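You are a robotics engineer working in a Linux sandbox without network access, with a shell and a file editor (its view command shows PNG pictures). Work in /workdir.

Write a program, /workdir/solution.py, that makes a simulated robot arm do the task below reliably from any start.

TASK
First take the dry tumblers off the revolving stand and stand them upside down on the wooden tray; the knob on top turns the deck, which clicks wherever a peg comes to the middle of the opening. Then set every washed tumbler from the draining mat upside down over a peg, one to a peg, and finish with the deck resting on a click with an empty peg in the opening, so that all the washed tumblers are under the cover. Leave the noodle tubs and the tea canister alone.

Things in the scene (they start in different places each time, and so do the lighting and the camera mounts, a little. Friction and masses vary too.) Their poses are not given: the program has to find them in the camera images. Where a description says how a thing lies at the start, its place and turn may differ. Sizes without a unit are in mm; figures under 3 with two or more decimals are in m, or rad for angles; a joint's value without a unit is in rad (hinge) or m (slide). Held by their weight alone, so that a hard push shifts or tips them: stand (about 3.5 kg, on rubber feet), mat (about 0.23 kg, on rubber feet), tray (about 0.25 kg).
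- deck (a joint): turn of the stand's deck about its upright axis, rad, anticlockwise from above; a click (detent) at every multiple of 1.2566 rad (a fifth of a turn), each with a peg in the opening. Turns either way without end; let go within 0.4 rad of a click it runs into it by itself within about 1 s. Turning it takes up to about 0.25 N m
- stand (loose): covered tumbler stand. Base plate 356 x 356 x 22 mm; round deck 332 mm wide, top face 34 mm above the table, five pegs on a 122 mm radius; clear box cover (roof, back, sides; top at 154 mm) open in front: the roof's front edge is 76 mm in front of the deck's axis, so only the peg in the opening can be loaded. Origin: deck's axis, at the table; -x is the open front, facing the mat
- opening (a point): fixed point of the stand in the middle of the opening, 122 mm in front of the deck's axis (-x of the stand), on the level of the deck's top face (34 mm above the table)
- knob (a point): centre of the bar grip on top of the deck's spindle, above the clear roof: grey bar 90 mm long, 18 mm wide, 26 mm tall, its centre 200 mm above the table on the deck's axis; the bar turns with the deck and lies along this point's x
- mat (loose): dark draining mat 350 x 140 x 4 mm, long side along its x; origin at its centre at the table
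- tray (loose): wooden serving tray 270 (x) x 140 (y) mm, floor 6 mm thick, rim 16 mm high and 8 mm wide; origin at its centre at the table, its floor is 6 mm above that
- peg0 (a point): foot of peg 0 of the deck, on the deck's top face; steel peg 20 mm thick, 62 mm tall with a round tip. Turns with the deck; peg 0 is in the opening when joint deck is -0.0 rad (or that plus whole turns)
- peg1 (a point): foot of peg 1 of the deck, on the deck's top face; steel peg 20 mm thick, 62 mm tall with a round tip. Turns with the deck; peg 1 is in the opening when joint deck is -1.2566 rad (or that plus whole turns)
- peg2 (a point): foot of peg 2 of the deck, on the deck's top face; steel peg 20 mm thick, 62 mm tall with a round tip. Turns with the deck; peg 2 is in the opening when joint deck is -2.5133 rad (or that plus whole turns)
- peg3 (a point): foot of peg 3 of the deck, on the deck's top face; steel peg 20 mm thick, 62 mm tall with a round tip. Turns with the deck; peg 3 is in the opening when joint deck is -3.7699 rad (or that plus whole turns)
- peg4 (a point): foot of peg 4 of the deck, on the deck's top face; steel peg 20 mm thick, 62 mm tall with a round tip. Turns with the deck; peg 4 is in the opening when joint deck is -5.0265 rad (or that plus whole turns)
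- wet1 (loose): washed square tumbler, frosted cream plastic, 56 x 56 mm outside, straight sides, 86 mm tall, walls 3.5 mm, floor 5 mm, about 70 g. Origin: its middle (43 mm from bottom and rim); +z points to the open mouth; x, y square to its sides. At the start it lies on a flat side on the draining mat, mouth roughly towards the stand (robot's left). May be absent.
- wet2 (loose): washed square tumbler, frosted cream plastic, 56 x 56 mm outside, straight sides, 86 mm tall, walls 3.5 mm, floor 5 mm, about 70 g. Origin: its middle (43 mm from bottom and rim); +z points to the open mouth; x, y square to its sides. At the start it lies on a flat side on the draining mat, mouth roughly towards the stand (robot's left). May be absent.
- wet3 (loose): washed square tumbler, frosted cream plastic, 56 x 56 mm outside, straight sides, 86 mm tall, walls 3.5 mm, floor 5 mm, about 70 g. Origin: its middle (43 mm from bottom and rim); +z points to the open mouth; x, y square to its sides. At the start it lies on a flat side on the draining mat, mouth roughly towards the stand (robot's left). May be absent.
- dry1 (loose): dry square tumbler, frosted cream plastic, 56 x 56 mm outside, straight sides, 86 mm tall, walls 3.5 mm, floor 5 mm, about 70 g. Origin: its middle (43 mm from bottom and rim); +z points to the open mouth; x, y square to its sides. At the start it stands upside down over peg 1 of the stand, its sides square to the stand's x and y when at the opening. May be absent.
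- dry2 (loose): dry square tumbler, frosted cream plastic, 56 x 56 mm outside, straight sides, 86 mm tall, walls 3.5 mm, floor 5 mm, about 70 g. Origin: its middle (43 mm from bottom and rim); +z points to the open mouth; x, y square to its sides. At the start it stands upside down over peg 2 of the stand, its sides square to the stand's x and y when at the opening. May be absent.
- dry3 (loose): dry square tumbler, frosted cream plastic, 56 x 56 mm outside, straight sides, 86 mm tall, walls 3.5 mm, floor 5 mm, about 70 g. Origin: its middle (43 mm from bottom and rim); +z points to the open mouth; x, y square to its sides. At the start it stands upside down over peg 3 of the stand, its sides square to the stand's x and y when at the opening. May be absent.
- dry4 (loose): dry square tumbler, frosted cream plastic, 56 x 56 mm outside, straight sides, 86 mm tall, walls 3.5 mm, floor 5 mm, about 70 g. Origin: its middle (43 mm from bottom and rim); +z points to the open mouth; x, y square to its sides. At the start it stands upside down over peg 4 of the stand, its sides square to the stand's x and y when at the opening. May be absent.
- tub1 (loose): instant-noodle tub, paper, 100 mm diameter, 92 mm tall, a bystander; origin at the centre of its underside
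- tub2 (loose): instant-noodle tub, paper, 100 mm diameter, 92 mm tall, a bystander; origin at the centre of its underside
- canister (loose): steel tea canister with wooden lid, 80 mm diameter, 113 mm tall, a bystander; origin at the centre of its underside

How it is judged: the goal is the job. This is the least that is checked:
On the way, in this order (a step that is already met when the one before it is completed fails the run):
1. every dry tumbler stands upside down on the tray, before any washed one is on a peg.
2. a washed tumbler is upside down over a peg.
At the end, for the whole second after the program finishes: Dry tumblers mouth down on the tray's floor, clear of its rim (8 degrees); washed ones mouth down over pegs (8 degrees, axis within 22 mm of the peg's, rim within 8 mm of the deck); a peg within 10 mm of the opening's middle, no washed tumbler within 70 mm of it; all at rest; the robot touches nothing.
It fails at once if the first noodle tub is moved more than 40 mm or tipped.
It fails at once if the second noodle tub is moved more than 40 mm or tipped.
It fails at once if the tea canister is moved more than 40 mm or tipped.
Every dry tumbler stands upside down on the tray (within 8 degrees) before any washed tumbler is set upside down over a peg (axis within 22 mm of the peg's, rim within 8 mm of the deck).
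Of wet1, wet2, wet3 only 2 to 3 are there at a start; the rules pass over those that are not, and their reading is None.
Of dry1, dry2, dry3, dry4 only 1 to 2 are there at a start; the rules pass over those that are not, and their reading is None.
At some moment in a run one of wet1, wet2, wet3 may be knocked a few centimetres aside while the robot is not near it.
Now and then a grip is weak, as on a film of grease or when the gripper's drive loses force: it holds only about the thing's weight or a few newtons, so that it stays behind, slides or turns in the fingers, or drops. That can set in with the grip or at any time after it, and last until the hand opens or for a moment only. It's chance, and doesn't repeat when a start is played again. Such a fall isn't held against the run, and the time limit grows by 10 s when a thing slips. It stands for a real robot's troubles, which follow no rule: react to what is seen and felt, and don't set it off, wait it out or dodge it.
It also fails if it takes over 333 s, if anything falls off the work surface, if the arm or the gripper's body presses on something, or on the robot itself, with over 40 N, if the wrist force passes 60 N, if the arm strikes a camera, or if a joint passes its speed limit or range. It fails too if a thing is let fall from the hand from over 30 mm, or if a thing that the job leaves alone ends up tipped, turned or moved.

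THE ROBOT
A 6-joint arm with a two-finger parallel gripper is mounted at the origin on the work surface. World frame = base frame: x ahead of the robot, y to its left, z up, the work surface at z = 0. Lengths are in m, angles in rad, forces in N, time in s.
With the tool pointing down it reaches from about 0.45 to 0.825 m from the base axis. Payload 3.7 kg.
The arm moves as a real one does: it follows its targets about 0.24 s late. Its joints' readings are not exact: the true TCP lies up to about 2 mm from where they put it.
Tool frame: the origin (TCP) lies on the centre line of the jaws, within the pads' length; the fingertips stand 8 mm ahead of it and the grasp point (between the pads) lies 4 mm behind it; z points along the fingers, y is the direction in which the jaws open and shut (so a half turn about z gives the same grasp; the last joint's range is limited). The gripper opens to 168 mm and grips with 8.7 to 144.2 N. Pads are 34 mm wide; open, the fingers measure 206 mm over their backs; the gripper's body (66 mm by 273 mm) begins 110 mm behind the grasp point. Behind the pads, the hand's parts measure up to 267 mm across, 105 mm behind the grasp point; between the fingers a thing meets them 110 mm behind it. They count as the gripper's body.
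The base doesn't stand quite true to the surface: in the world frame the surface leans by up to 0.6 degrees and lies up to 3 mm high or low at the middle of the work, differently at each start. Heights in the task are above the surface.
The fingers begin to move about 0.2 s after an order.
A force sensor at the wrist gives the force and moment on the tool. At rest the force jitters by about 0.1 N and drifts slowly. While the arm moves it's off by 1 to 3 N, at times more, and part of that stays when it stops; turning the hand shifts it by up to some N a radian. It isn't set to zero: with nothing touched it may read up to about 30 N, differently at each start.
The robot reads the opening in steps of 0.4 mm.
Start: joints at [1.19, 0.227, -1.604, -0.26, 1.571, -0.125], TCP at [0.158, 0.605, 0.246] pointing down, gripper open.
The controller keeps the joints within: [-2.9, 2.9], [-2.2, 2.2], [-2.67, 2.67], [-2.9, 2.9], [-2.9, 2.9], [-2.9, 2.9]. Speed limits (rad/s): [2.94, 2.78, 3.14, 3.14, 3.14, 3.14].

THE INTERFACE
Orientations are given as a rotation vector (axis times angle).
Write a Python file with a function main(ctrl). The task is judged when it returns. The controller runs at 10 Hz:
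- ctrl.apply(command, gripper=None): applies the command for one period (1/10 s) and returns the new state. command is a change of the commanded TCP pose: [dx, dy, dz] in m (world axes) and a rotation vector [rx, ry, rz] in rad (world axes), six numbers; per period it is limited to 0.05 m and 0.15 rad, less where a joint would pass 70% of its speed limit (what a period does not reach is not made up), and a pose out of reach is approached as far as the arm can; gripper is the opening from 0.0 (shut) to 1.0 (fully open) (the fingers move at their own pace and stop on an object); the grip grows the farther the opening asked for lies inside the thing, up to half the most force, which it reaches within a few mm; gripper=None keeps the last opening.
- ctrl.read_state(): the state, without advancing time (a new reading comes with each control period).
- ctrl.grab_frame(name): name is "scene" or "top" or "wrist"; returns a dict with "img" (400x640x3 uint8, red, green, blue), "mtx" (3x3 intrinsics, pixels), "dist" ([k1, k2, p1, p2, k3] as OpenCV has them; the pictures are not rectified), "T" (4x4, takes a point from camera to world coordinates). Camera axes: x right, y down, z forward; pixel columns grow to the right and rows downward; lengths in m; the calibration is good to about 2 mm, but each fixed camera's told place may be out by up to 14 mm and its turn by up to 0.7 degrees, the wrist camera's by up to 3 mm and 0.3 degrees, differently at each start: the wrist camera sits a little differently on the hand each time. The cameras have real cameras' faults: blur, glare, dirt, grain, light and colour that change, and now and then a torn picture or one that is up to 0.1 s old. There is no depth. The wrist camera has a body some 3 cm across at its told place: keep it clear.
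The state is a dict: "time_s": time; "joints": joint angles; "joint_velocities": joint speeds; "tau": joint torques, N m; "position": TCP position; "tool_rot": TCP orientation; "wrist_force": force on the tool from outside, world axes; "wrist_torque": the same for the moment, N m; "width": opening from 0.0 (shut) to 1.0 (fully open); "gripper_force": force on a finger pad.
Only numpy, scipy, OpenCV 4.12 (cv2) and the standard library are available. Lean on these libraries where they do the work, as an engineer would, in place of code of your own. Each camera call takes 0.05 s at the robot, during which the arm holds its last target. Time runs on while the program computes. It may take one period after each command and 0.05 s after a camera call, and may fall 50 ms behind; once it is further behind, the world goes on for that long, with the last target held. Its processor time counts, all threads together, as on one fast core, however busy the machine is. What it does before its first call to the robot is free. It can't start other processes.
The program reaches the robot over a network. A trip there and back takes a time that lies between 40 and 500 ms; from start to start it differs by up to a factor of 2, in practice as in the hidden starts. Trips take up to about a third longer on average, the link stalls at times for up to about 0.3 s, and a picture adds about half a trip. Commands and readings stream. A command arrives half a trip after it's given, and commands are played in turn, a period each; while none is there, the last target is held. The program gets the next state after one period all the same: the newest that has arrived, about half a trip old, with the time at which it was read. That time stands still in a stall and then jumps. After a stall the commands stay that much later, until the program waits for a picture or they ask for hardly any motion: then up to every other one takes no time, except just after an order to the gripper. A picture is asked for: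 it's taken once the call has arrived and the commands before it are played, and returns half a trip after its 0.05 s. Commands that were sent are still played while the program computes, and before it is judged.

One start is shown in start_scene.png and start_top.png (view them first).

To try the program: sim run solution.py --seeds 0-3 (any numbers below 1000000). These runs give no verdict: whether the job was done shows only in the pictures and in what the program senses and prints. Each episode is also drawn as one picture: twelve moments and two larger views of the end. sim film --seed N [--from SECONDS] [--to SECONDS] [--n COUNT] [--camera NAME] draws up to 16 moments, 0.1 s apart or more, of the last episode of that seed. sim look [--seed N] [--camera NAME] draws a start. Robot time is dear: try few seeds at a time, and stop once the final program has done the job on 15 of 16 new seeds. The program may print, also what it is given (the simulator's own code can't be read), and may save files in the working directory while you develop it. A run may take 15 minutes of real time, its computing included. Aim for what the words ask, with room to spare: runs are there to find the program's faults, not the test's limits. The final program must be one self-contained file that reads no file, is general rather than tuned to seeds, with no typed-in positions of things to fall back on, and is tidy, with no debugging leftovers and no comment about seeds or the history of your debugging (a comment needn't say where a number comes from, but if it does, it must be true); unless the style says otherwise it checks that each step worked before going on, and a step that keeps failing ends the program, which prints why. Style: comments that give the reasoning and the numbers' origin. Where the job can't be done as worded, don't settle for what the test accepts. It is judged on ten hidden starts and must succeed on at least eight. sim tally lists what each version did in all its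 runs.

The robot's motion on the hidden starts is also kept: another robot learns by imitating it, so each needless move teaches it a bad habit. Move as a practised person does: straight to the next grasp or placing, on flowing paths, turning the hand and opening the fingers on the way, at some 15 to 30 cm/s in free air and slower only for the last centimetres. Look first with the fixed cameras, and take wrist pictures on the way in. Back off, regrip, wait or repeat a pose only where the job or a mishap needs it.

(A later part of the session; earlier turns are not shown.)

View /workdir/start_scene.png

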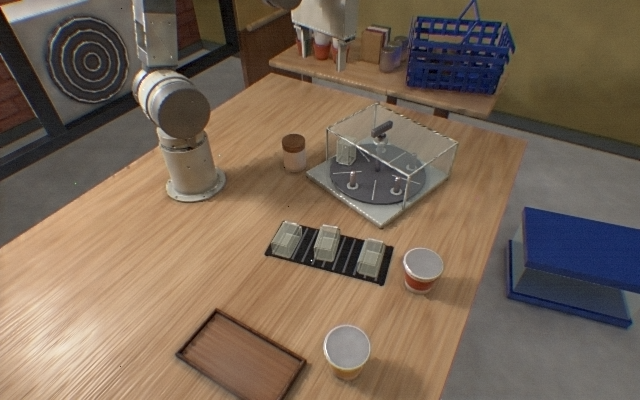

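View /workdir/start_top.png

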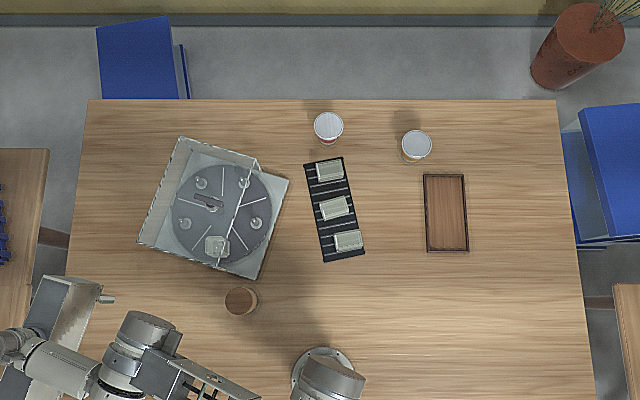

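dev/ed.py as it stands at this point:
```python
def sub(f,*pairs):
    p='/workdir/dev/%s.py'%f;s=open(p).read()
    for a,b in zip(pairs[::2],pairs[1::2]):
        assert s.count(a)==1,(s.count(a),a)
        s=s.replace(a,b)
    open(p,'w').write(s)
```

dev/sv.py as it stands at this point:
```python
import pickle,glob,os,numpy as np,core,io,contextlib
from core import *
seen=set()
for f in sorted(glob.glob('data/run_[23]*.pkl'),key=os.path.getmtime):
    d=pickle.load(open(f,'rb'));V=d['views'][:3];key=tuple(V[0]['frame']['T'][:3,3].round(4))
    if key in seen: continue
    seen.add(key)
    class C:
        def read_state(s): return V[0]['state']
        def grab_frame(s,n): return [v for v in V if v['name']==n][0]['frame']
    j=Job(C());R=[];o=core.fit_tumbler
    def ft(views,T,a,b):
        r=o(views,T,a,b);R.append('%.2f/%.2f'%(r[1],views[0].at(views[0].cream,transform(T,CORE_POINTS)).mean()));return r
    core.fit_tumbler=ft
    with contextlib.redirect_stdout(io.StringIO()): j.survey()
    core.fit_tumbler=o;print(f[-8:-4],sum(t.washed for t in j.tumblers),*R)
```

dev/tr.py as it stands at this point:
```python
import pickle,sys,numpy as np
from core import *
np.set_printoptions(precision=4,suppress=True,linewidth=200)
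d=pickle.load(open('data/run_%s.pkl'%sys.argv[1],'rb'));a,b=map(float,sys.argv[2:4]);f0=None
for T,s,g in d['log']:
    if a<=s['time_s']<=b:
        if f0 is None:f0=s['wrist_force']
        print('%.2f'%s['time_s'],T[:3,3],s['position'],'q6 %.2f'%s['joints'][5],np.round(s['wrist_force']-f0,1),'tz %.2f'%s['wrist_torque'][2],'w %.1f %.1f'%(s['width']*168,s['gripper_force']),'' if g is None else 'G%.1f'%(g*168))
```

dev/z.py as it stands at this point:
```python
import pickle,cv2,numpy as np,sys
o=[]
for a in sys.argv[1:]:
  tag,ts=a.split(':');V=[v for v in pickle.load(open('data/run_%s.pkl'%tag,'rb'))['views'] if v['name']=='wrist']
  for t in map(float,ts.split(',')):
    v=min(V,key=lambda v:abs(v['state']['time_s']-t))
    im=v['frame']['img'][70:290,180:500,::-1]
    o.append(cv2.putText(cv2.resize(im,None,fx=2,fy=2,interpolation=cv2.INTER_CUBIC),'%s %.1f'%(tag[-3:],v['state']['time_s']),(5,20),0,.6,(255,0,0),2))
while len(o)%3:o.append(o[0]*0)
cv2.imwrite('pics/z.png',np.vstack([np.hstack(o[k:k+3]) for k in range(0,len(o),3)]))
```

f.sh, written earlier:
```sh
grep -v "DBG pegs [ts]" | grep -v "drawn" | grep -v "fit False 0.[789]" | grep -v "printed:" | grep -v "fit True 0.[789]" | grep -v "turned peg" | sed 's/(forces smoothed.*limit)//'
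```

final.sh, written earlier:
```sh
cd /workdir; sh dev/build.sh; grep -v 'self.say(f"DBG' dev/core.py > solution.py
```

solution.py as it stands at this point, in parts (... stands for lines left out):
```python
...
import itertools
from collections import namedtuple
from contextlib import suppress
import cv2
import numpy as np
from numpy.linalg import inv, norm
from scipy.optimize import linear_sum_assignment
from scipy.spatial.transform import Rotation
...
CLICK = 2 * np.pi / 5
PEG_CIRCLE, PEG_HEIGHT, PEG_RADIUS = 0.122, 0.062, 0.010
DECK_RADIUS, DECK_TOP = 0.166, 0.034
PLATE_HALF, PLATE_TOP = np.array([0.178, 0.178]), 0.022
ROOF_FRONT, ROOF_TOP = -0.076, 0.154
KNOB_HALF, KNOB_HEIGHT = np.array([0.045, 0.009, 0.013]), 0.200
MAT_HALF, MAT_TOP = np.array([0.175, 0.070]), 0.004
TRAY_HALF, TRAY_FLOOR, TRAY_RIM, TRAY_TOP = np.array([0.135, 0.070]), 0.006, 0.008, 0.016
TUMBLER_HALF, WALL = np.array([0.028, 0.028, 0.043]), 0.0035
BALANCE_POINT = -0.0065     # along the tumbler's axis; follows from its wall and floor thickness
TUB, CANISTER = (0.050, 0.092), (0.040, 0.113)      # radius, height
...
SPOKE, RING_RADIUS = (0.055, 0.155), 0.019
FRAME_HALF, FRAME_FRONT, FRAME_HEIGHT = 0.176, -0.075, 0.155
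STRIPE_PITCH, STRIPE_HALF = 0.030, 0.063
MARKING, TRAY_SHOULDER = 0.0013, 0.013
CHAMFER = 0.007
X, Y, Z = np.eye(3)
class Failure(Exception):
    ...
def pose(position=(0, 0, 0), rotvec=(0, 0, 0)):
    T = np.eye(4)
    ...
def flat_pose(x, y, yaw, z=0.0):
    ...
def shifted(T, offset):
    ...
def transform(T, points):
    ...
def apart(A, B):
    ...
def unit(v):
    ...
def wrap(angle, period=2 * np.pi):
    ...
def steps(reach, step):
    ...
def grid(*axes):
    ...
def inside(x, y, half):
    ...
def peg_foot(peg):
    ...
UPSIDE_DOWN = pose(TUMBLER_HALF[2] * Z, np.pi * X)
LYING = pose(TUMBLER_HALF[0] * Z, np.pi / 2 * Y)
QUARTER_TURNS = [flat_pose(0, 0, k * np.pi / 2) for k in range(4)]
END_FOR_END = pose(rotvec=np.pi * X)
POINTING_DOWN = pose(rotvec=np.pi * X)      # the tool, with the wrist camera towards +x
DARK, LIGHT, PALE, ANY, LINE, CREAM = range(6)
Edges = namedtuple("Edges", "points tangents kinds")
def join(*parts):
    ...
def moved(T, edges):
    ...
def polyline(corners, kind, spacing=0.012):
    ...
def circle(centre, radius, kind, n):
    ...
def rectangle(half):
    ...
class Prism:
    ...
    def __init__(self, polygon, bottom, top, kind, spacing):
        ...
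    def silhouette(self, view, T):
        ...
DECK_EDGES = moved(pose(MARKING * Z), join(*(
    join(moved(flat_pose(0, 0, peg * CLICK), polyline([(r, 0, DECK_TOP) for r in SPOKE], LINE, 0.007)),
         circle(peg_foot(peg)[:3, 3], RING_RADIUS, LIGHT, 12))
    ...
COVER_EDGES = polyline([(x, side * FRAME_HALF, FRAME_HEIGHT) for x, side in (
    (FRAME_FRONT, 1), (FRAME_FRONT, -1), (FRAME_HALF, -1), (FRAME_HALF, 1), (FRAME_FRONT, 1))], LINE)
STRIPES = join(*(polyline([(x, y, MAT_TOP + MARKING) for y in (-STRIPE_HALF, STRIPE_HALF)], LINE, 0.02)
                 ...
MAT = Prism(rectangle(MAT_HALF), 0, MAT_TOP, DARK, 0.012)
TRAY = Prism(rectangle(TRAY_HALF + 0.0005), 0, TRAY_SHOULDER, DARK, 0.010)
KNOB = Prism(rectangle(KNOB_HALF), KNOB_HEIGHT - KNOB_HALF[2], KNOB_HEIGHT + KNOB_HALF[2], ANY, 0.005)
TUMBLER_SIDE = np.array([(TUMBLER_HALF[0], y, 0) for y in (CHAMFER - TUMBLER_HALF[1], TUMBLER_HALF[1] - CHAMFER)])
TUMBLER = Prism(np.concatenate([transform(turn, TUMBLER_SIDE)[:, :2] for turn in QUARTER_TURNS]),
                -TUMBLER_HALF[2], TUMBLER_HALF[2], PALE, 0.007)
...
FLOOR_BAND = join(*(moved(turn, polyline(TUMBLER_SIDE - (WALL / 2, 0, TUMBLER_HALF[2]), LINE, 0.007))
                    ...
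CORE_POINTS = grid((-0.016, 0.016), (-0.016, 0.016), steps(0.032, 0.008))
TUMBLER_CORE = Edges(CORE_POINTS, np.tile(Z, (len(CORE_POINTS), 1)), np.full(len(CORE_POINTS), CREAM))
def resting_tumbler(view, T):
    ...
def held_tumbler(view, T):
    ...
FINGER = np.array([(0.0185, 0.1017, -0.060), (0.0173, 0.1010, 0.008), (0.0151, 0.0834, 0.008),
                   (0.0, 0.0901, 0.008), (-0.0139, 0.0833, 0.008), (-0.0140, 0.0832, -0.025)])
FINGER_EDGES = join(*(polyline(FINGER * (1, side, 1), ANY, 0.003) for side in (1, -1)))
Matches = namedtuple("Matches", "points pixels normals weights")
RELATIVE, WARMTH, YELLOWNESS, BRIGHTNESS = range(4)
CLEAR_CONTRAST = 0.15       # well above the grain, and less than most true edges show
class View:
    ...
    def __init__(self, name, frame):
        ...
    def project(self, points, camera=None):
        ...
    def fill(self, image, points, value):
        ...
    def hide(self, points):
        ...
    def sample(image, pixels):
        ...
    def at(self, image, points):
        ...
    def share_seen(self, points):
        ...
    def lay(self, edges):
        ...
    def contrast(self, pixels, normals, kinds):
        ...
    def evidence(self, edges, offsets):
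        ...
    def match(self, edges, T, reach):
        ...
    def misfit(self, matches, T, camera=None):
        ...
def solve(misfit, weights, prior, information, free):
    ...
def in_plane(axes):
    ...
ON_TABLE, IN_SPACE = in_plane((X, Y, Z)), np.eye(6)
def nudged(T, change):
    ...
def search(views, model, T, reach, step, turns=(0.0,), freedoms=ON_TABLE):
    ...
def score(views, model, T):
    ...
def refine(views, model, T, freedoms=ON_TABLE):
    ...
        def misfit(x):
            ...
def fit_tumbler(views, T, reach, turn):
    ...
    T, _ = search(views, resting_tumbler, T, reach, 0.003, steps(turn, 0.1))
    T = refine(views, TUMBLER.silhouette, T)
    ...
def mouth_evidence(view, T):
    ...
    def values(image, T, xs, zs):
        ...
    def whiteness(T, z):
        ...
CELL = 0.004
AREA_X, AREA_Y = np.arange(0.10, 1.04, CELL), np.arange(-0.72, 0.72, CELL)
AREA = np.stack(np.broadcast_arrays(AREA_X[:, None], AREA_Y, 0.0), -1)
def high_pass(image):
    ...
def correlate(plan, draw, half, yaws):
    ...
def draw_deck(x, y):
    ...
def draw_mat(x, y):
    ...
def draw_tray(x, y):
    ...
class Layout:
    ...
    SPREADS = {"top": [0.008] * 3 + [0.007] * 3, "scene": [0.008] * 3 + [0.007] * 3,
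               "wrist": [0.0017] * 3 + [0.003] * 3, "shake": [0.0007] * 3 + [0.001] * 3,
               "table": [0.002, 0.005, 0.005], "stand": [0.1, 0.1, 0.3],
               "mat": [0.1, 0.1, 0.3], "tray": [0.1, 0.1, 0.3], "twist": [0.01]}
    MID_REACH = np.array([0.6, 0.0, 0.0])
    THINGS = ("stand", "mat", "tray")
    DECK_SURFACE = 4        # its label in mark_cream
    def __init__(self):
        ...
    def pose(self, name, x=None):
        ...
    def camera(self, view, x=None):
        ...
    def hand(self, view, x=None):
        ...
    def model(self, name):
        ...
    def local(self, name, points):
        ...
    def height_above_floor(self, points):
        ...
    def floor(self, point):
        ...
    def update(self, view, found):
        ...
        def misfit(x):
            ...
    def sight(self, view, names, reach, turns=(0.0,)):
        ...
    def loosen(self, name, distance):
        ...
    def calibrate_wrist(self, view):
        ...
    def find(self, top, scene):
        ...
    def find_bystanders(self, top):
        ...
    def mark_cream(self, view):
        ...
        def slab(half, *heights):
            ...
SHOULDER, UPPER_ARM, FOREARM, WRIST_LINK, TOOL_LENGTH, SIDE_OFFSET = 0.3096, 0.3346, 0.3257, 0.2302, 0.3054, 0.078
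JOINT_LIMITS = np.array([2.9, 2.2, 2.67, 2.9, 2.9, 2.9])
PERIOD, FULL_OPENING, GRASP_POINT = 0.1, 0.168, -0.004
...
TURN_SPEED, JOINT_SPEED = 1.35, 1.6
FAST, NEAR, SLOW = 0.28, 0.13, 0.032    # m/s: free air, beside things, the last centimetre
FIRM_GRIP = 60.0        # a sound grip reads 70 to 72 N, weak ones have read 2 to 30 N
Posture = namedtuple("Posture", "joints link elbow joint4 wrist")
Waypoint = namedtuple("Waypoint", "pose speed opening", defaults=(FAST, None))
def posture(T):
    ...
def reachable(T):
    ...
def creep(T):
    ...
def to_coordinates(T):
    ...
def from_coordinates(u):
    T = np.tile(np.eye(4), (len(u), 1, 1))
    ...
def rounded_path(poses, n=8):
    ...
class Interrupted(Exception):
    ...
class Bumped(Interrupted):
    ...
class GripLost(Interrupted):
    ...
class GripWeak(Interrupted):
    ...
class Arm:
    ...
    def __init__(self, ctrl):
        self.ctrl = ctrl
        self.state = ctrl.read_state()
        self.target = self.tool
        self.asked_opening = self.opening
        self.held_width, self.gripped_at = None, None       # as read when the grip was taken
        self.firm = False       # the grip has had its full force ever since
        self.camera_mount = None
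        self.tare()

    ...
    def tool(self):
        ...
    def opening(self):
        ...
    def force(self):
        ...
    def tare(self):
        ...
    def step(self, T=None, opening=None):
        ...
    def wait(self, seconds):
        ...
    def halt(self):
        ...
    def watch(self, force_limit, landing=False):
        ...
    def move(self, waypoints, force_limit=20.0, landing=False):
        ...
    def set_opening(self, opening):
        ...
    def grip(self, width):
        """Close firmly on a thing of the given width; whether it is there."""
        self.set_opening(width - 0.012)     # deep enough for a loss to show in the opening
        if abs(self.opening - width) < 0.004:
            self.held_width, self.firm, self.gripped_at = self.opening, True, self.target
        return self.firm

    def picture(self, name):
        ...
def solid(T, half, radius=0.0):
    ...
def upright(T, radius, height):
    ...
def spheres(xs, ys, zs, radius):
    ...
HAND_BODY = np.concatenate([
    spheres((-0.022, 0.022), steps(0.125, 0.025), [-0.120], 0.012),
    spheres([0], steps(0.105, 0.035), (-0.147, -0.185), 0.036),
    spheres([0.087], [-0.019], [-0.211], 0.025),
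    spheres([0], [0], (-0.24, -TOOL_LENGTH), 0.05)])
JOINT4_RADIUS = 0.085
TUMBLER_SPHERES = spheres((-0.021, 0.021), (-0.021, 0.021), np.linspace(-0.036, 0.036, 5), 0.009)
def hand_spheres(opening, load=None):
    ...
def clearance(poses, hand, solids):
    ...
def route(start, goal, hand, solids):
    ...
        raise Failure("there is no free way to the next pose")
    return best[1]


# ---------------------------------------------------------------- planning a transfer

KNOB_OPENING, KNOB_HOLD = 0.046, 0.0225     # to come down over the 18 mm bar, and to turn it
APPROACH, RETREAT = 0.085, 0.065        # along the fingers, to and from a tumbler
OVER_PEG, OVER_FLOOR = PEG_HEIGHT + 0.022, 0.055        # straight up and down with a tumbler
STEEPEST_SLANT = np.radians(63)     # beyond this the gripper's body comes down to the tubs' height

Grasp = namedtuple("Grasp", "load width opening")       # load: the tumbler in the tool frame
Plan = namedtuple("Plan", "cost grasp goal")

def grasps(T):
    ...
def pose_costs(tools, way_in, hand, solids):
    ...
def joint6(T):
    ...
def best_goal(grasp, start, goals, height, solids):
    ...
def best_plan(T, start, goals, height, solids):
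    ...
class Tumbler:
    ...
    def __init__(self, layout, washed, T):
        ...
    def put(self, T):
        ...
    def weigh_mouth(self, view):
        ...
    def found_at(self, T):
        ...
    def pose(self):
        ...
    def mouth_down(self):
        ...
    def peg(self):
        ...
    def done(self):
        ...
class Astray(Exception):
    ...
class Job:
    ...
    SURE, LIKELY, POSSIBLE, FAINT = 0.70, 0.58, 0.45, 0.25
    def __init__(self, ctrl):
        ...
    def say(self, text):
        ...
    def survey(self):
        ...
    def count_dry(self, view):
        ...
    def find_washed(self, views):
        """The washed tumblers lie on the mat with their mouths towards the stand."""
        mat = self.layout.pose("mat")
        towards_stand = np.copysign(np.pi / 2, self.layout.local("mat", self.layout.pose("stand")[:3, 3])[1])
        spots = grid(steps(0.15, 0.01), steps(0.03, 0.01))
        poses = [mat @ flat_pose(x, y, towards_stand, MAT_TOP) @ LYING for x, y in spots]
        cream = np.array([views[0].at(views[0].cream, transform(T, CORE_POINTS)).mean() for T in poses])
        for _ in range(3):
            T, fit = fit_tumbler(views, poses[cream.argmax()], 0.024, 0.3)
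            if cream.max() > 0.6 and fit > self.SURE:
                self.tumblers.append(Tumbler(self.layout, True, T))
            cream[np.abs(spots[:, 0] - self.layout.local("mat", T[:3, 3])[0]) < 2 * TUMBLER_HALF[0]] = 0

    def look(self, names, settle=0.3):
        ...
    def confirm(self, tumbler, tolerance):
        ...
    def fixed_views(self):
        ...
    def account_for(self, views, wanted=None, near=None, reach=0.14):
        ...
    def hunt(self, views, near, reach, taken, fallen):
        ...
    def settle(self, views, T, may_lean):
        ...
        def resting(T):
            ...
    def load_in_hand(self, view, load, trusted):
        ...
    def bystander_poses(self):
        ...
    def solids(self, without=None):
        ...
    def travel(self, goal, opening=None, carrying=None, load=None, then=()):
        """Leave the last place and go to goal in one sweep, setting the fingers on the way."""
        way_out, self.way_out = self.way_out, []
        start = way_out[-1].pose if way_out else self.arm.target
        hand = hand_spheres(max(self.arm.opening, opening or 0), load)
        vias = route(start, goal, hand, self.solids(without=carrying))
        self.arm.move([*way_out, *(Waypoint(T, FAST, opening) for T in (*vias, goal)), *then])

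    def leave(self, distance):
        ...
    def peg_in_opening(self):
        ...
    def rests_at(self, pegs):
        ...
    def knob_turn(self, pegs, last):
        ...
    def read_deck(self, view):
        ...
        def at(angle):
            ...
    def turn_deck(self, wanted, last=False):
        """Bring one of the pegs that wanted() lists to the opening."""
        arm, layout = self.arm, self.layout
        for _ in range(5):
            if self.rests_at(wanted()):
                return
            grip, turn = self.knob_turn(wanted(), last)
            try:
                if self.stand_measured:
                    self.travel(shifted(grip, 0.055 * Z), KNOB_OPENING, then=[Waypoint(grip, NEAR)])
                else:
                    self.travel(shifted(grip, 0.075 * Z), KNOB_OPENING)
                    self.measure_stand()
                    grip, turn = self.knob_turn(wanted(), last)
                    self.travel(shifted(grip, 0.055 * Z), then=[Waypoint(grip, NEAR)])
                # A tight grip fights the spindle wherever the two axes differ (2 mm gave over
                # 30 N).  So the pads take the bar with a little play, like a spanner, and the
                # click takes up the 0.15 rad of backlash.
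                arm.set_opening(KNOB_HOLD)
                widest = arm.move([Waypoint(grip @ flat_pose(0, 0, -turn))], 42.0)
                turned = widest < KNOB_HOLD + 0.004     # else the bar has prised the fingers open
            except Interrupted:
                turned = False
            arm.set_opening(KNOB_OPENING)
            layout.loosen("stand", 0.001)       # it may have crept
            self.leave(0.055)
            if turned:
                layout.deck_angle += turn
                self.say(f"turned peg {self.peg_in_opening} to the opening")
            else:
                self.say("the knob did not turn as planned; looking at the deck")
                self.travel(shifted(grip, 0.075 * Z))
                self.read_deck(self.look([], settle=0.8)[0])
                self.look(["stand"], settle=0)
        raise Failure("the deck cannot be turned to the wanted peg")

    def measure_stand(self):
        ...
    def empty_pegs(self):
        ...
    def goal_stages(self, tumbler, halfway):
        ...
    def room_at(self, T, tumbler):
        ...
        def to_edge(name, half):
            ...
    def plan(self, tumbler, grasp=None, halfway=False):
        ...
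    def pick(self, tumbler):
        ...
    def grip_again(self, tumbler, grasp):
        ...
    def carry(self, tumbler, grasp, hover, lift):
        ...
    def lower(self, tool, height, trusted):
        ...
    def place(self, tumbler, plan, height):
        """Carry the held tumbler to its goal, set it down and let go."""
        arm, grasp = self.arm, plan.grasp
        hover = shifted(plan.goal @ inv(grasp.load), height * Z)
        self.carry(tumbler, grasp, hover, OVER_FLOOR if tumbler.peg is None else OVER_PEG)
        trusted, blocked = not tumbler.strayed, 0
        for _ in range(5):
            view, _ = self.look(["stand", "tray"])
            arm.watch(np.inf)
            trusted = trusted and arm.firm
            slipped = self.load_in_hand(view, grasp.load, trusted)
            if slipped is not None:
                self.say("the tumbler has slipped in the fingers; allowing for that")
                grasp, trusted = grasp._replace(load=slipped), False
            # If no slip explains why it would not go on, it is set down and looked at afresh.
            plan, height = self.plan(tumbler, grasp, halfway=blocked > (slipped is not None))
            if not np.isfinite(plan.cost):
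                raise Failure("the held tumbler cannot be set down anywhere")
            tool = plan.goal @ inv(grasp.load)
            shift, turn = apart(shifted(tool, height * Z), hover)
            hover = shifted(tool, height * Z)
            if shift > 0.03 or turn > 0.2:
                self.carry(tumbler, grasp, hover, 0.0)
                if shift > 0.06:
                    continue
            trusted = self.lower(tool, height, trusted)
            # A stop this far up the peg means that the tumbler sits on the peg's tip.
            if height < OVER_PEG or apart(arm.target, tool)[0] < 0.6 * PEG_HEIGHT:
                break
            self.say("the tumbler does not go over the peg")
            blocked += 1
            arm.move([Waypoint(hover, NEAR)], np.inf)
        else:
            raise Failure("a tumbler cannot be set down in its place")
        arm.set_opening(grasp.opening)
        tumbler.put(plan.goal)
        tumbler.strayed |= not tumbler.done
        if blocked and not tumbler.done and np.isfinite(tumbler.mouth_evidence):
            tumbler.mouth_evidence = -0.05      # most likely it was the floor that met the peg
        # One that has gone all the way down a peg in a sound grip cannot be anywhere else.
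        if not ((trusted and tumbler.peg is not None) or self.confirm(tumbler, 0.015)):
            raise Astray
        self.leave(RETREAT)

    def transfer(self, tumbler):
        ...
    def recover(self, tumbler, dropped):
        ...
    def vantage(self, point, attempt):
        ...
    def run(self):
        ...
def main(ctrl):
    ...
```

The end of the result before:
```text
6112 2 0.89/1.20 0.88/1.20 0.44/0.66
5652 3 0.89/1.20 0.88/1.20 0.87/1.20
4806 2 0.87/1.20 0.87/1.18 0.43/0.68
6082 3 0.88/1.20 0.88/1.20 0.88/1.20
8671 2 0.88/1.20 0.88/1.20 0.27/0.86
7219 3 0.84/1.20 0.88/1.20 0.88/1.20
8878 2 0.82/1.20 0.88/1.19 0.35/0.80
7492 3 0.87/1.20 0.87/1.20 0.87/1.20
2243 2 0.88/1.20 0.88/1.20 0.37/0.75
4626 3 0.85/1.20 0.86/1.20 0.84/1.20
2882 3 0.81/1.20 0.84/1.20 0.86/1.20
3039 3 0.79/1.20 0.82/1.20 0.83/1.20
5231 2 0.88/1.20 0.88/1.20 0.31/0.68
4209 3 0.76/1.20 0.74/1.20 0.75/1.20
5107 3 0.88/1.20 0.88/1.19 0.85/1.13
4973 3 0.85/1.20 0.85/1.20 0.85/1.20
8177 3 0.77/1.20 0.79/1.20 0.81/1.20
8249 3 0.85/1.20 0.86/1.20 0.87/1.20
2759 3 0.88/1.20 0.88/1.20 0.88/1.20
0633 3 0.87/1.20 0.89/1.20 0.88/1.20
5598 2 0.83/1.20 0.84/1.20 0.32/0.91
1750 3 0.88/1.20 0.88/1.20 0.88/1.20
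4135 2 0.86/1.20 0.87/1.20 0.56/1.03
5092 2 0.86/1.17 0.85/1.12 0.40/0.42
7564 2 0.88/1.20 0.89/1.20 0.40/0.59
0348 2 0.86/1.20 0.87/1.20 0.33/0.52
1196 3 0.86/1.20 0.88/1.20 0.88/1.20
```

```bash
cd /workdir/dev; python3 - <<'E'
from ed import sub
sub('p4','''            if cream.max() > 0.6 and fit > self.SURE:
''','''            # Here true tumblers have scored 0.74 and more, bare mat 0.56 and less.
            if fit > 0.64 and all(apart(T, t.pose)[0] > 2 * TUMBLER_HALF[0] for t in self.tumblers):
''')
E
cd ..; sh dev/final.sh; OMP_NUM_THREADS=1 python3 dev/sv.py | awk '{printf "%s",$2}'; echo; sim run solution.py --seeds 100-107 | grep -v "turned peg\|printed:\|is over its\|is on the tray" | sed 's/(forces smoothed.*limit)//'
```

```text
232323232333233333332322223
seed 100: ran (66.59 s, 1.23 s of it while the program computed)
  peaks : {'wrist_N': 26.87, 'joint_speed': 0.51}
      0.4 s  3 washed tumblers on the mat
     64.8 s  the knob did not turn as planned; looking at the deck
     65.2 s  giving up: the hand met something while backing away
seed 101: ran (51.51 s, 0.82 s of it while the program computed)
  peaks : {'wrist_N': 26.49, 'joint_speed': 0.5}
      0.4 s  2 washed tumblers on the mat
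     50.2 s  finished
seed 102: ran (84.13 s, 1.94 s of it while the program computed)
  peaks : {'wrist_N': 22.95, 'joint_speed': 0.51}
      0.5 s  3 washed tumblers on the mat
     11.5 s  the grip is weak; gripping again
     82.8 s  finished
seed 103: ran (69.25 s, 1.01 s of it while the program computed)
  peaks : {'wrist_N': 25.77, 'joint_speed': 0.51}
      0.4 s  2 washed tumblers on the mat
     67.9 s  finished
seed 104: ran (86.98 s, 1.6 s of it while the program computed)
  peaks : {'wrist_N': 23.65, 'joint_speed': 0.51}
      0.4 s  2 washed tumblers on the mat
     11.1 s  the grip is weak; gripping again
     32.4 s  the tumbler has slipped in the fingers; allowing for that
     71.5 s  the grip is weak; gripping again
     85.6 s  finished
seed 105: ran (100.52 s, 1.34 s of it while the program computed)
  peaks : {'wrist_N': 16.44, 'joint_speed': 0.5}
      0.4 s  3 washed tumblers on the mat
     72.1 s  the tumbler is not where it should be; looking for it
     77.6 s  the tumbler is not where it should be; looking for it
     99.2 s  finished
seed 106: ran (72.62 s, 1.23 s of it while the program computed)
  peaks : {'wrist_N': 26.01, 'joint_speed': 0.5}
      0.4 s  3 washed tumblers on the mat
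     71.3 s  finished
seed 107: ran (69.56 s, 1.09 s of it while the program computed)
  peaks : {'wrist_N': 13.2, 'joint_speed': 0.51}
      0.5 s  3 washed tumblers on the mat
     11.3 s  the grip is weak; gripping again
     68.2 s  finished
seed 100 drawn, picture: /workdir/pics/film_76_100.png
seed 101 drawn, picture: /workdir/pics/film_76_101.png
seed 102 drawn, picture: /workdir/pics/film_76_102.png
seed 103 drawn, picture: /workdir/pics/film_76_103.png
seed 104 drawn, picture: /workdir/pics/film_76_104.png
seed 105 drawn, picture: /workdir/pics/film_76_105.png
seed 106 drawn, picture: /workdir/pics/film_76_106.png
seed 107 drawn, picture: /workdir/pics/film_76_107.png
8 run
```

```bash
cd /workdir; sim film --seed 100 --from 62.5 --to 65.5 --n 12 --camera wrist; sim film --seed 105 --from 66 --to 96 --n 16 --camera wrist; ls -t pics | head -3
```

View /workdir/pics/film_76_100.png

```text
picture: /workdir/pics/part_2_100.png
picture: /workdir/pics/part_3_105.png
part_3_105.png
part_2_100.png
film_76_107.png
```

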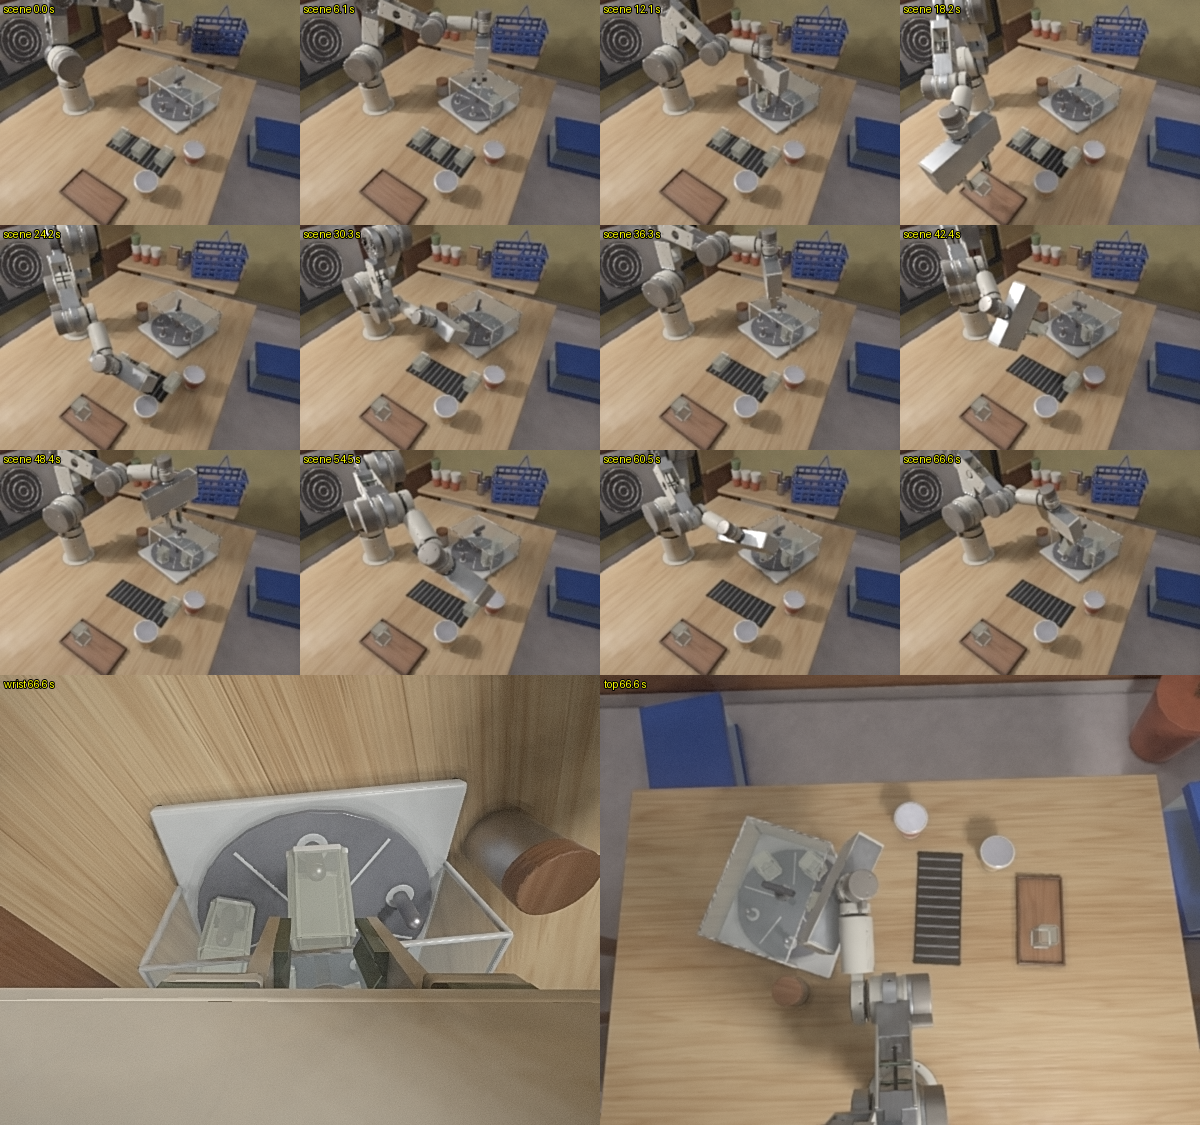

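View /workdir/pics/part_2_100.png

View /workdir/pics/part_3_105.png

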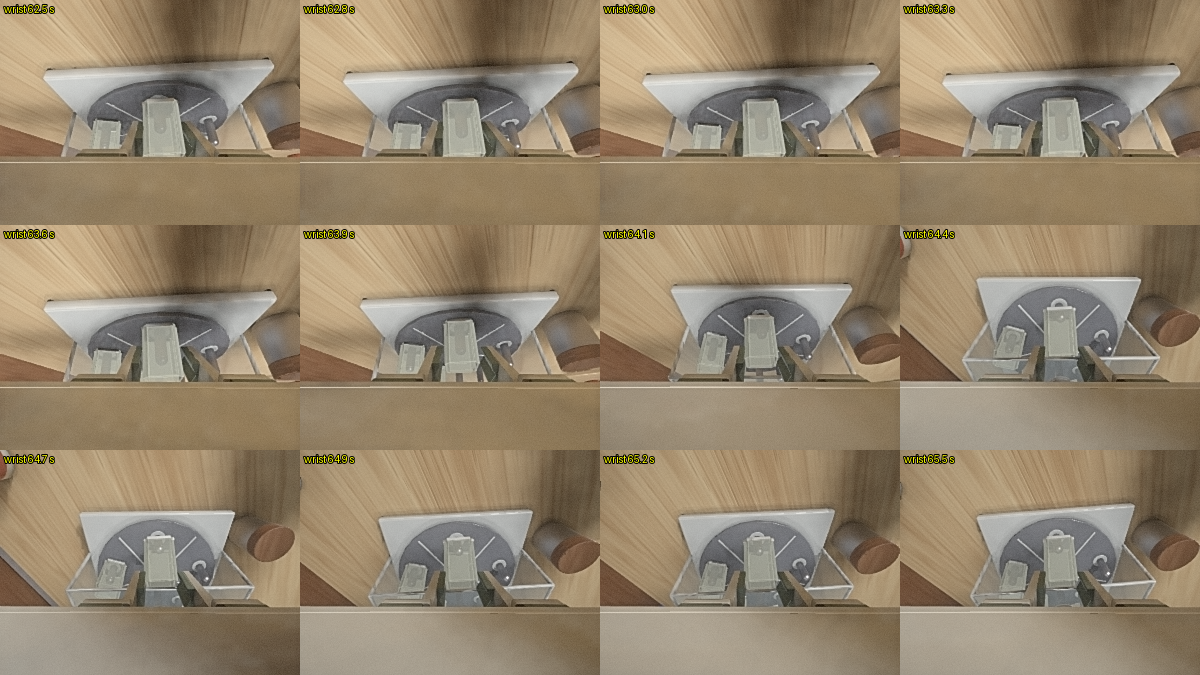

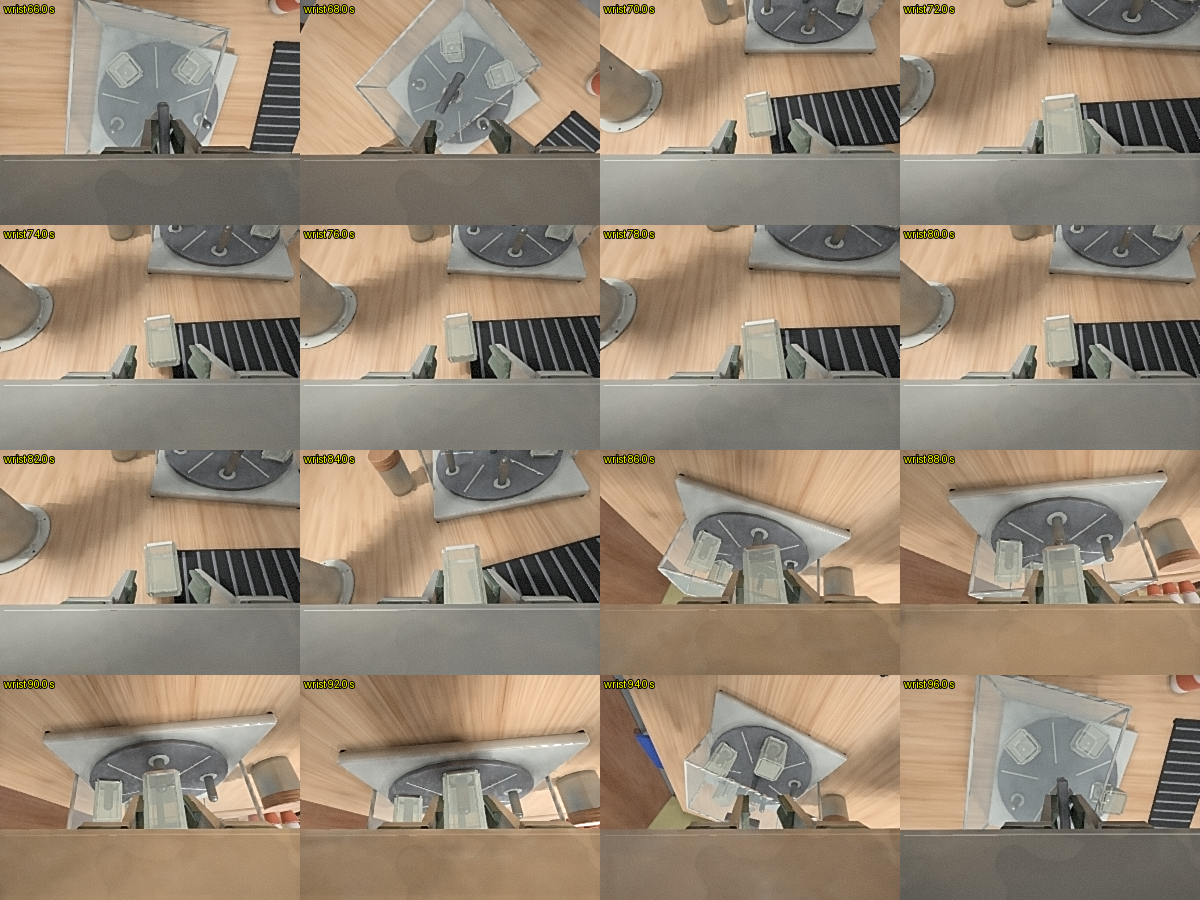

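```bash
cd /workdir/dev; python3 - <<'E'
from ed import sub
sub('p4','''        self.arm.move([*way_out, *(Waypoint(T, FAST, opening) for T in (*vias, goal)), *then])
''','''        # The way is planned for the wider opening, so the fingers close in only on the last leg.
        early = opening if opening and opening > self.arm.opening else None
        self.arm.move([*way_out, *(Waypoint(T, FAST, early) for T in vias), Waypoint(goal, FAST, opening), *then])
''','APPROACH, RETREAT = 0.085, 0.065 ','APPROACH, RETREAT = 0.085, 0.075 ',
'''            arm.set_opening(KNOB_OPENING)
''','''            arm.set_opening(max(KNOB_OPENING, arm.opening))
''','''                self.travel(shifted(grip, 0.075 * Z))
                self.read_deck''','''                arm.move(self.way_out, np.inf)
                self.way_out = []
                self.travel(shifted(grip, 0.075 * Z))
                self.read_deck''')
E
cd ..; sh dev/final.sh; sim run dev/run.py --seeds 100,105 | sh dev/f.sh
```

```text
seed 100: ran (76.73 s, 1.41 s of it while the program computed)
  peaks : {'wrist_N': 22.23, 'joint_speed': 0.51}
      0.4 s  3 washed tumblers on the mat
      3.6 s  DBG pegs wrist [0.   0.22 1.2  0.11 0.14] [0.  2.2 2.2 2.2 2.2]
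      9.8 s  DBG onpeg 0.78 [0.002 0.023]
     14.9 s  DBG hand 0.46 0.03 0.007 0.01 True
     16.3 s  DBG down [-0.3  0.1 -0.2] 72 0.000
     16.9 s  DBG confirm 0.71 [0.001 0.017]
     16.9 s  a dry tumbler is on the tray
     17.2 s  DBG fit False 0.46 [0.022 0.121]
     17.2 s  DBG hunt False 0.86 [ 0.708 -0.096  0.03 ] [ 0.09  1.   -0.  ]
     27.7 s  DBG hand 0.59 -0.00 0.001 0.02 True
     29.4 s  DBG down [ 0.7  0.3 -0.7] 72 0.000
     29.9 s  a washed tumbler is over its peg
     40.7 s  the grip is weak; gripping again
     42.4 s  DBG confirm 0.77 [0.002 0.031]
     46.7 s  DBG hand 0.60 0.00 0.003 0.01 True
     48.4 s  DBG down [ 0.1 -0.1 -0.1] 72 0.000
     48.9 s  a washed tumbler is over its peg
     63.9 s  DBG hand 0.62 -0.01 0.003 0.01 False
     69.4 s  DBG down [-0.7 -1.4  8.7] 72 0.001
     69.9 s  DBG confirm 0.73 [0.01  0.131]
     69.9 s  a washed tumbler is over its peg
     75.3 s  DBG deck 0.0 1.0 [0.3, 0.56, 0.27, 0.3, 0.36]
     75.3 s  finished
    tag 4095518393
seed 105: ran (100.2 s, 1.51 s of it while the program computed)
  peaks : {'wrist_N': 16.7, 'joint_speed': 0.5}
      0.4 s  3 washed tumblers on the mat
      3.6 s  DBG pegs wrist [0.   1.11 0.05 0.97 0.06] [0.  2.1 2.2 2.2 2.3]
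      9.2 s  DBG onpeg 0.73 [0.005 0.022]
     14.1 s  DBG hand 0.69 0.00 0.003 0.00 True
     15.4 s  DBG down [-0.1  0.7  0.1] 70 0.000
     16.1 s  DBG confirm 0.76 [0.001 0.008]
     16.1 s  a dry tumbler is on the tray
     25.4 s  DBG onpeg 0.82 [0.006 0.045]
     30.4 s  DBG hand 0.58 0.01 0.003 0.07 True
     31.6 s  DBG down [-0.1  0.1 -0. ] 71 0.000
     32.3 s  DBG confirm 0.79 [0.002 0.001]
     32.3 s  a dry tumbler is on the tray
     32.6 s  DBG fit False 0.35 [0.007 0.132]
     32.6 s  DBG hunt False 0.75 [ 0.364 -0.104  0.028] [-0.04  1.    0.  ]
     39.4 s  the grip is weak; gripping again
     41.0 s  DBG confirm 0.78 [0.001 0.042]
     41.7 s  the grip is weak; gripping again
     43.5 s  DBG confirm 0.77 [0.001 0.041]
     47.7 s  DBG hand 0.60 -0.00 0.005 0.02 True
     49.4 s  DBG down [ 0.2 -0.4 -0.6] 72 0.000
     50.0 s  a washed tumbler is over its peg
     64.2 s  DBG hand 0.59 0.01 0.004 0.11 True
     65.9 s  DBG down [-0.1 -0.4 -0.9] 71 0.000
     66.4 s  a washed tumbler is over its peg
     77.2 s  the tumbler is not where it should be; looking for it
     79.3 s  DBG mouth 1.36 [-0.02  1.   -0.  ]
     86.3 s  DBG hand 0.49 0.01 0.045 0.53 False
     91.5 s  DBG down [ 0.4  0.2 -0.1] 68 0.003
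     92.3 s  DBG confirm 0.74 [0.004 0.121]
     92.3 s  a washed tumbler is over its peg
     98.8 s  DBG deck 0.0 0.0 [0.71, 0.3, 0.45, 0.42, 0.37]
     98.8 s  finished
    tag 4095518459
2 run
```

```bash
cd /workdir; export OMP_NUM_THREADS=1; python3 dev/tr.py 4095518459 76.2 77.6; python3 dev/tr.py 4095518459 81.7 83.5;  python3 dev/z.py 4095518459:75.3,86.3,92.3
```

View /workdir/pics/z.png

```text
76.28 [ 0.3658 -0.1202  0.0426] [ 0.3667 -0.1362  0.0632] q6 -2.52 [0. 0. 0.] tz -0.02 w 86.1 0.0 
76.38 [ 0.3655 -0.1144  0.035 ] [ 0.3664 -0.1288  0.0537] q6 -2.51 [ 0.8  0.1 -1.6] tz -0.01 w 86.1 0.0 
76.47 [ 0.3654 -0.1103  0.0297] [ 0.3659 -0.1222  0.0454] q6 -2.50 [ 0.3 -0.  -0.7] tz -0.02 w 86.1 0.0 
76.58 [ 0.3653 -0.108   0.0266] [ 0.3654 -0.1157  0.0372] q6 -2.49 [ 0.3  0.7 -1.7] tz -0.01 w 86.1 0.0 
76.67 [ 0.3652 -0.1075  0.0259] [ 0.3651 -0.1113  0.0317] q6 -2.49 [-0.1  0.3 -1.2] tz -0.00 w 86.1 0.0 G44.0
76.78 [ 0.3652 -0.1075  0.0259] [ 0.3651 -0.1091  0.0287] q6 -2.49 [-0.1  0.7 -1.3] tz -0.01 w 86.1 0.0 
76.88 [ 0.3652 -0.1075  0.0259] [ 0.3653 -0.1082  0.0273] q6 -2.48 [ 0.6  0.7 -1.2] tz -0.02 w 85.4 0.0 
76.97 [ 0.3652 -0.1075  0.0259] [ 0.3655 -0.108   0.0268] q6 -2.48 [ 0.2  0.6 -0.9] tz -0.03 w 74.1 0.0 
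77.08 [ 0.3652 -0.1075  0.0259] [ 0.3658 -0.1078  0.0267] q6 -2.48 [0.5 0.1 4.7] tz 0.04 w 60.0 68.2 
77.17 [ 0.3652 -0.1075  0.0259] [ 0.3658 -0.1078  0.0266] q6 -2.48 [-3.2 -1.3  6. ] tz 0.47 w 60.0 67.6 
77.28 [ 0.3652 -0.1075  0.0259] [ 0.3658 -0.1078  0.0266] q6 -2.48 [-4.  -1.3  7.7] tz 0.60 w 60.0 67.7 G86.0
77.38 [ 0.3652 -0.1075  0.0259] [ 0.3658 -0.1078  0.0265] q6 -2.48 [-4.  -1.3  8.3] tz 0.64 w 60.0 67.7 
77.47 [ 0.3652 -0.1075  0.0259] [ 0.3658 -0.1078  0.0265] q6 -2.48 [-4.  -0.3  5.3] tz 0.66 w 60.7 9.3 
77.58 [ 0.3652 -0.1075  0.0259] [ 0.3655 -0.1074  0.0263] q6 -2.48 [ 0.   0.4 -0.6] tz 0.00 w 72.0 0.0 
81.70 [ 0.365  -0.1184  0.0409] [ 0.3656 -0.127   0.0521] q6 -2.51 [0. 0. 0.] tz -0.02 w 86.1 0.0 
81.81 [ 0.3648 -0.1146  0.0359] [ 0.3654 -0.1227  0.0465] q6 -2.51 [-0.6 -0.5 -0.1] tz -0.01 w 86.1 0.0 
81.91 [ 0.3647 -0.1114  0.0318] [ 0.3652 -0.1188  0.0414] q6 -2.50 [-0.4  0.4 -0.7] tz -0.01 w 86.1 0.0 
82.01 [ 0.3646 -0.1092  0.0288] [ 0.3649 -0.1151  0.0367] q6 -2.50 [0.3 0.4 0.2] tz -0.02 w 86.1 0.0 
82.12 [ 0.3645 -0.1078  0.027 ] [ 0.3647 -0.1117  0.0325] q6 -2.49 [-0.6  0.3 -0. ] tz -0.02 w 86.1 0.0 
82.21 [ 0.3645 -0.1073  0.0263] [ 0.3646 -0.1098  0.0299] q6 -2.49 [-0.2  0.1 -0.2] tz -0.02 w 86.1 0.0 G44.0
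82.31 [ 0.3645 -0.1073  0.0263] [ 0.3646 -0.1084  0.0281] q6 -2.49 [-0.6  0.4  0. ] tz -0.02 w 86.1 0.0 
82.41 [ 0.3645 -0.1073  0.0263] [ 0.3646 -0.1077  0.0273] q6 -2.49 [-0.3  0.3 -0. ] tz -0.03 w 84.7 0.0 
82.50 [ 0.3645 -0.1073  0.0263] [ 0.3647 -0.1075  0.027 ] q6 -2.49 [-0.3  0.1  0.2] tz -0.02 w 74.1 0.0 
82.61 [ 0.3645 -0.1073  0.0263] [ 0.365  -0.1074  0.0269] q6 -2.49 [-1.8 -0.   4.6] tz 0.26 w 59.6 68.1 
82.71 [ 0.3645 -0.1073  0.0263] [ 0.365  -0.1074  0.0269] q6 -2.49 [-2.8 -1.2  4.6] tz 0.35 w 59.6 67.9 
82.81 [ 0.3645 -0.1073  0.0263] [ 0.3649 -0.1074  0.0268] q6 -2.49 [-3.3 -1.3  6.5] tz 0.42 w 59.6 68.0 
82.91 [ 0.3645 -0.1073  0.0295] [ 0.365  -0.1074  0.0268] q6 -2.49 [-3.1 -1.2  6.7] tz 0.44 w 59.6 68.0 
83.01 [ 0.3645 -0.1073  0.0373] [ 0.3642 -0.1065  0.0272] q6 -2.49 [-0.3  0.5 -1.5] tz -0.01 w 59.6 67.7 
83.11 [ 0.3645 -0.1073  0.0513] [ 0.363  -0.1053  0.0307] q6 -2.49 [-0.2 -0.2 -2.2] tz 0.01 w 59.6 67.7 
83.20 [ 0.3659 -0.1052  0.0682] [ 0.3635 -0.1057  0.0387] q6 -2.49 [-0.9 -0.1 -1.7] tz -0.01 w 59.6 67.7 
83.32 [ 0.3708 -0.0979  0.0795] [ 0.3648 -0.1057  0.0535] q6 -2.46 [-2.2 -0.9 -1.1] tz 0.05 w 59.6 67.7 
83.41 [ 0.377  -0.0886  0.0866] [ 0.3679 -0.1034  0.0658] q6 -2.41 [-0.1 -1.5  0.1] tz 0.03 w 59.6 67.7
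```

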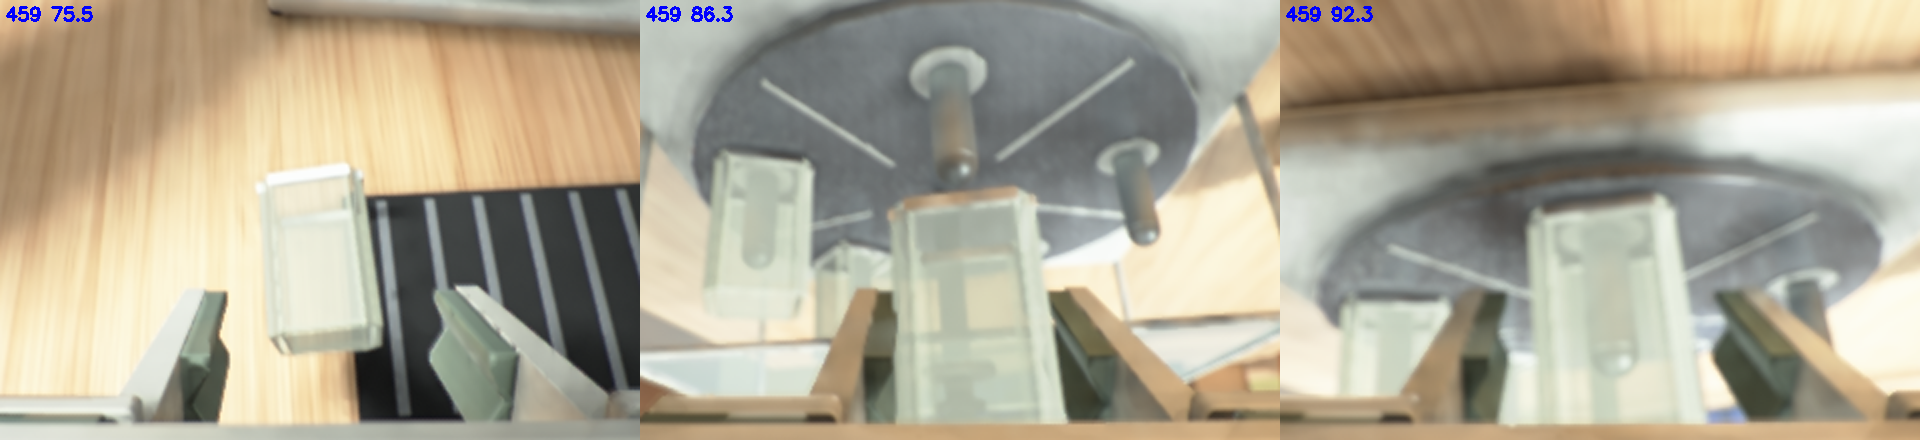

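```bash
cd /workdir/dev; python3 - <<'E'
from ed import sub
sub('p3','''        if abs(self.opening - width) < 0.004:
            self.held_width, self.firm, self.gripped_at = self.opening, True, self.target''','''        if -0.004 < self.opening - width < 0.008:       # one that lies askew can stay so in the pads
            self.held_width, self.firm, self.gripped_at = width, True, self.target''',
'self.held_width, self.gripped_at = None, None       # as read when the grip was taken','self.held_width, self.gripped_at = None, None       # the thing in the hand, and where it was taken')
sub('p4','''        trusted, blocked = not tumbler.strayed, 0
''','''        # Only a tumbler that was well placed and sits square in a sound grip is lowered briskly.
        trusted, blocked = not tumbler.strayed and arm.opening < grasp.width + 0.0025, 0
''')
E
cd ..; sh dev/final.sh; cat > dev/g.sh <<'E'
grep -v "turned peg\|printed:\|drawn" | sed 's/(forces smoothed.*limit)//' | awk '/over its peg/{w++;next}/is on the tray/{d++;next}/finished|giving up/{print $0, "(dry",d,"washed",w")";d=0;w=0;next}{print}'
E
sim run solution.py --seeds 200-207 | sh dev/g.sh; ls -t pics | head -1
```

```text
seed 200: ran (69.19 s, 1.01 s of it while the program computed)
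  peaks : {'wrist_N': 29.61, 'joint_speed': 0.5}
      0.4 s  3 washed tumblers on the mat
     67.8 s  finished (dry 1 washed 3)
seed 201: ran (67.53 s, 1.09 s of it while the program computed)
  peaks : {'wrist_N': 22.74, 'joint_speed': 0.48}
      0.4 s  3 washed tumblers on the mat
     66.2 s  finished (dry 1 washed 3)
seed 202: ran (68.59 s, 0.97 s of it while the program computed)
  peaks : {'wrist_N': 13.17, 'joint_speed': 0.5}
      0.5 s  2 washed tumblers on the mat
     67.3 s  finished (dry 2 washed 2)
seed 203: ran (72.49 s, 0.99 s of it while the program computed)
  peaks : {'wrist_N': 34.62, 'joint_speed': 0.5}
      0.4 s  2 washed tumblers on the mat
     71.2 s  finished (dry 2 washed 2)
seed 204: ran (53.94 s, 0.91 s of it while the program computed)
  peaks : {'wrist_N': 34.25, 'joint_speed': 0.51}
      0.4 s  2 washed tumblers on the mat
     52.6 s  finished (dry 1 washed 2)
seed 205: ran (63.1 s, 1.39 s of it while the program computed)
  peaks : {'wrist_N': 32.18, 'joint_speed': 0.51}
      0.4 s  2 washed tumblers on the mat
     61.8 s  finished (dry 1 washed 2)
seed 206: ran (72.84 s, 1.02 s of it while the program computed)
  peaks : {'wrist_N': 21.32, 'joint_speed': 0.5}
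      0.4 s  2 washed tumblers on the mat
     14.2 s  the tumbler has slipped in the fingers; allowing for that
     57.0 s  the grip is weak; gripping again
     71.5 s  finished (dry 2 washed 2)
seed 207: ran (53.5 s, 0.95 s of it while the program computed)
  peaks : {'wrist_N': 12.88, 'joint_speed': 0.5}
      0.4 s  2 washed tumblers on the mat
     52.2 s  finished (dry 1 washed 2)
8 run
film_86_207.png
```

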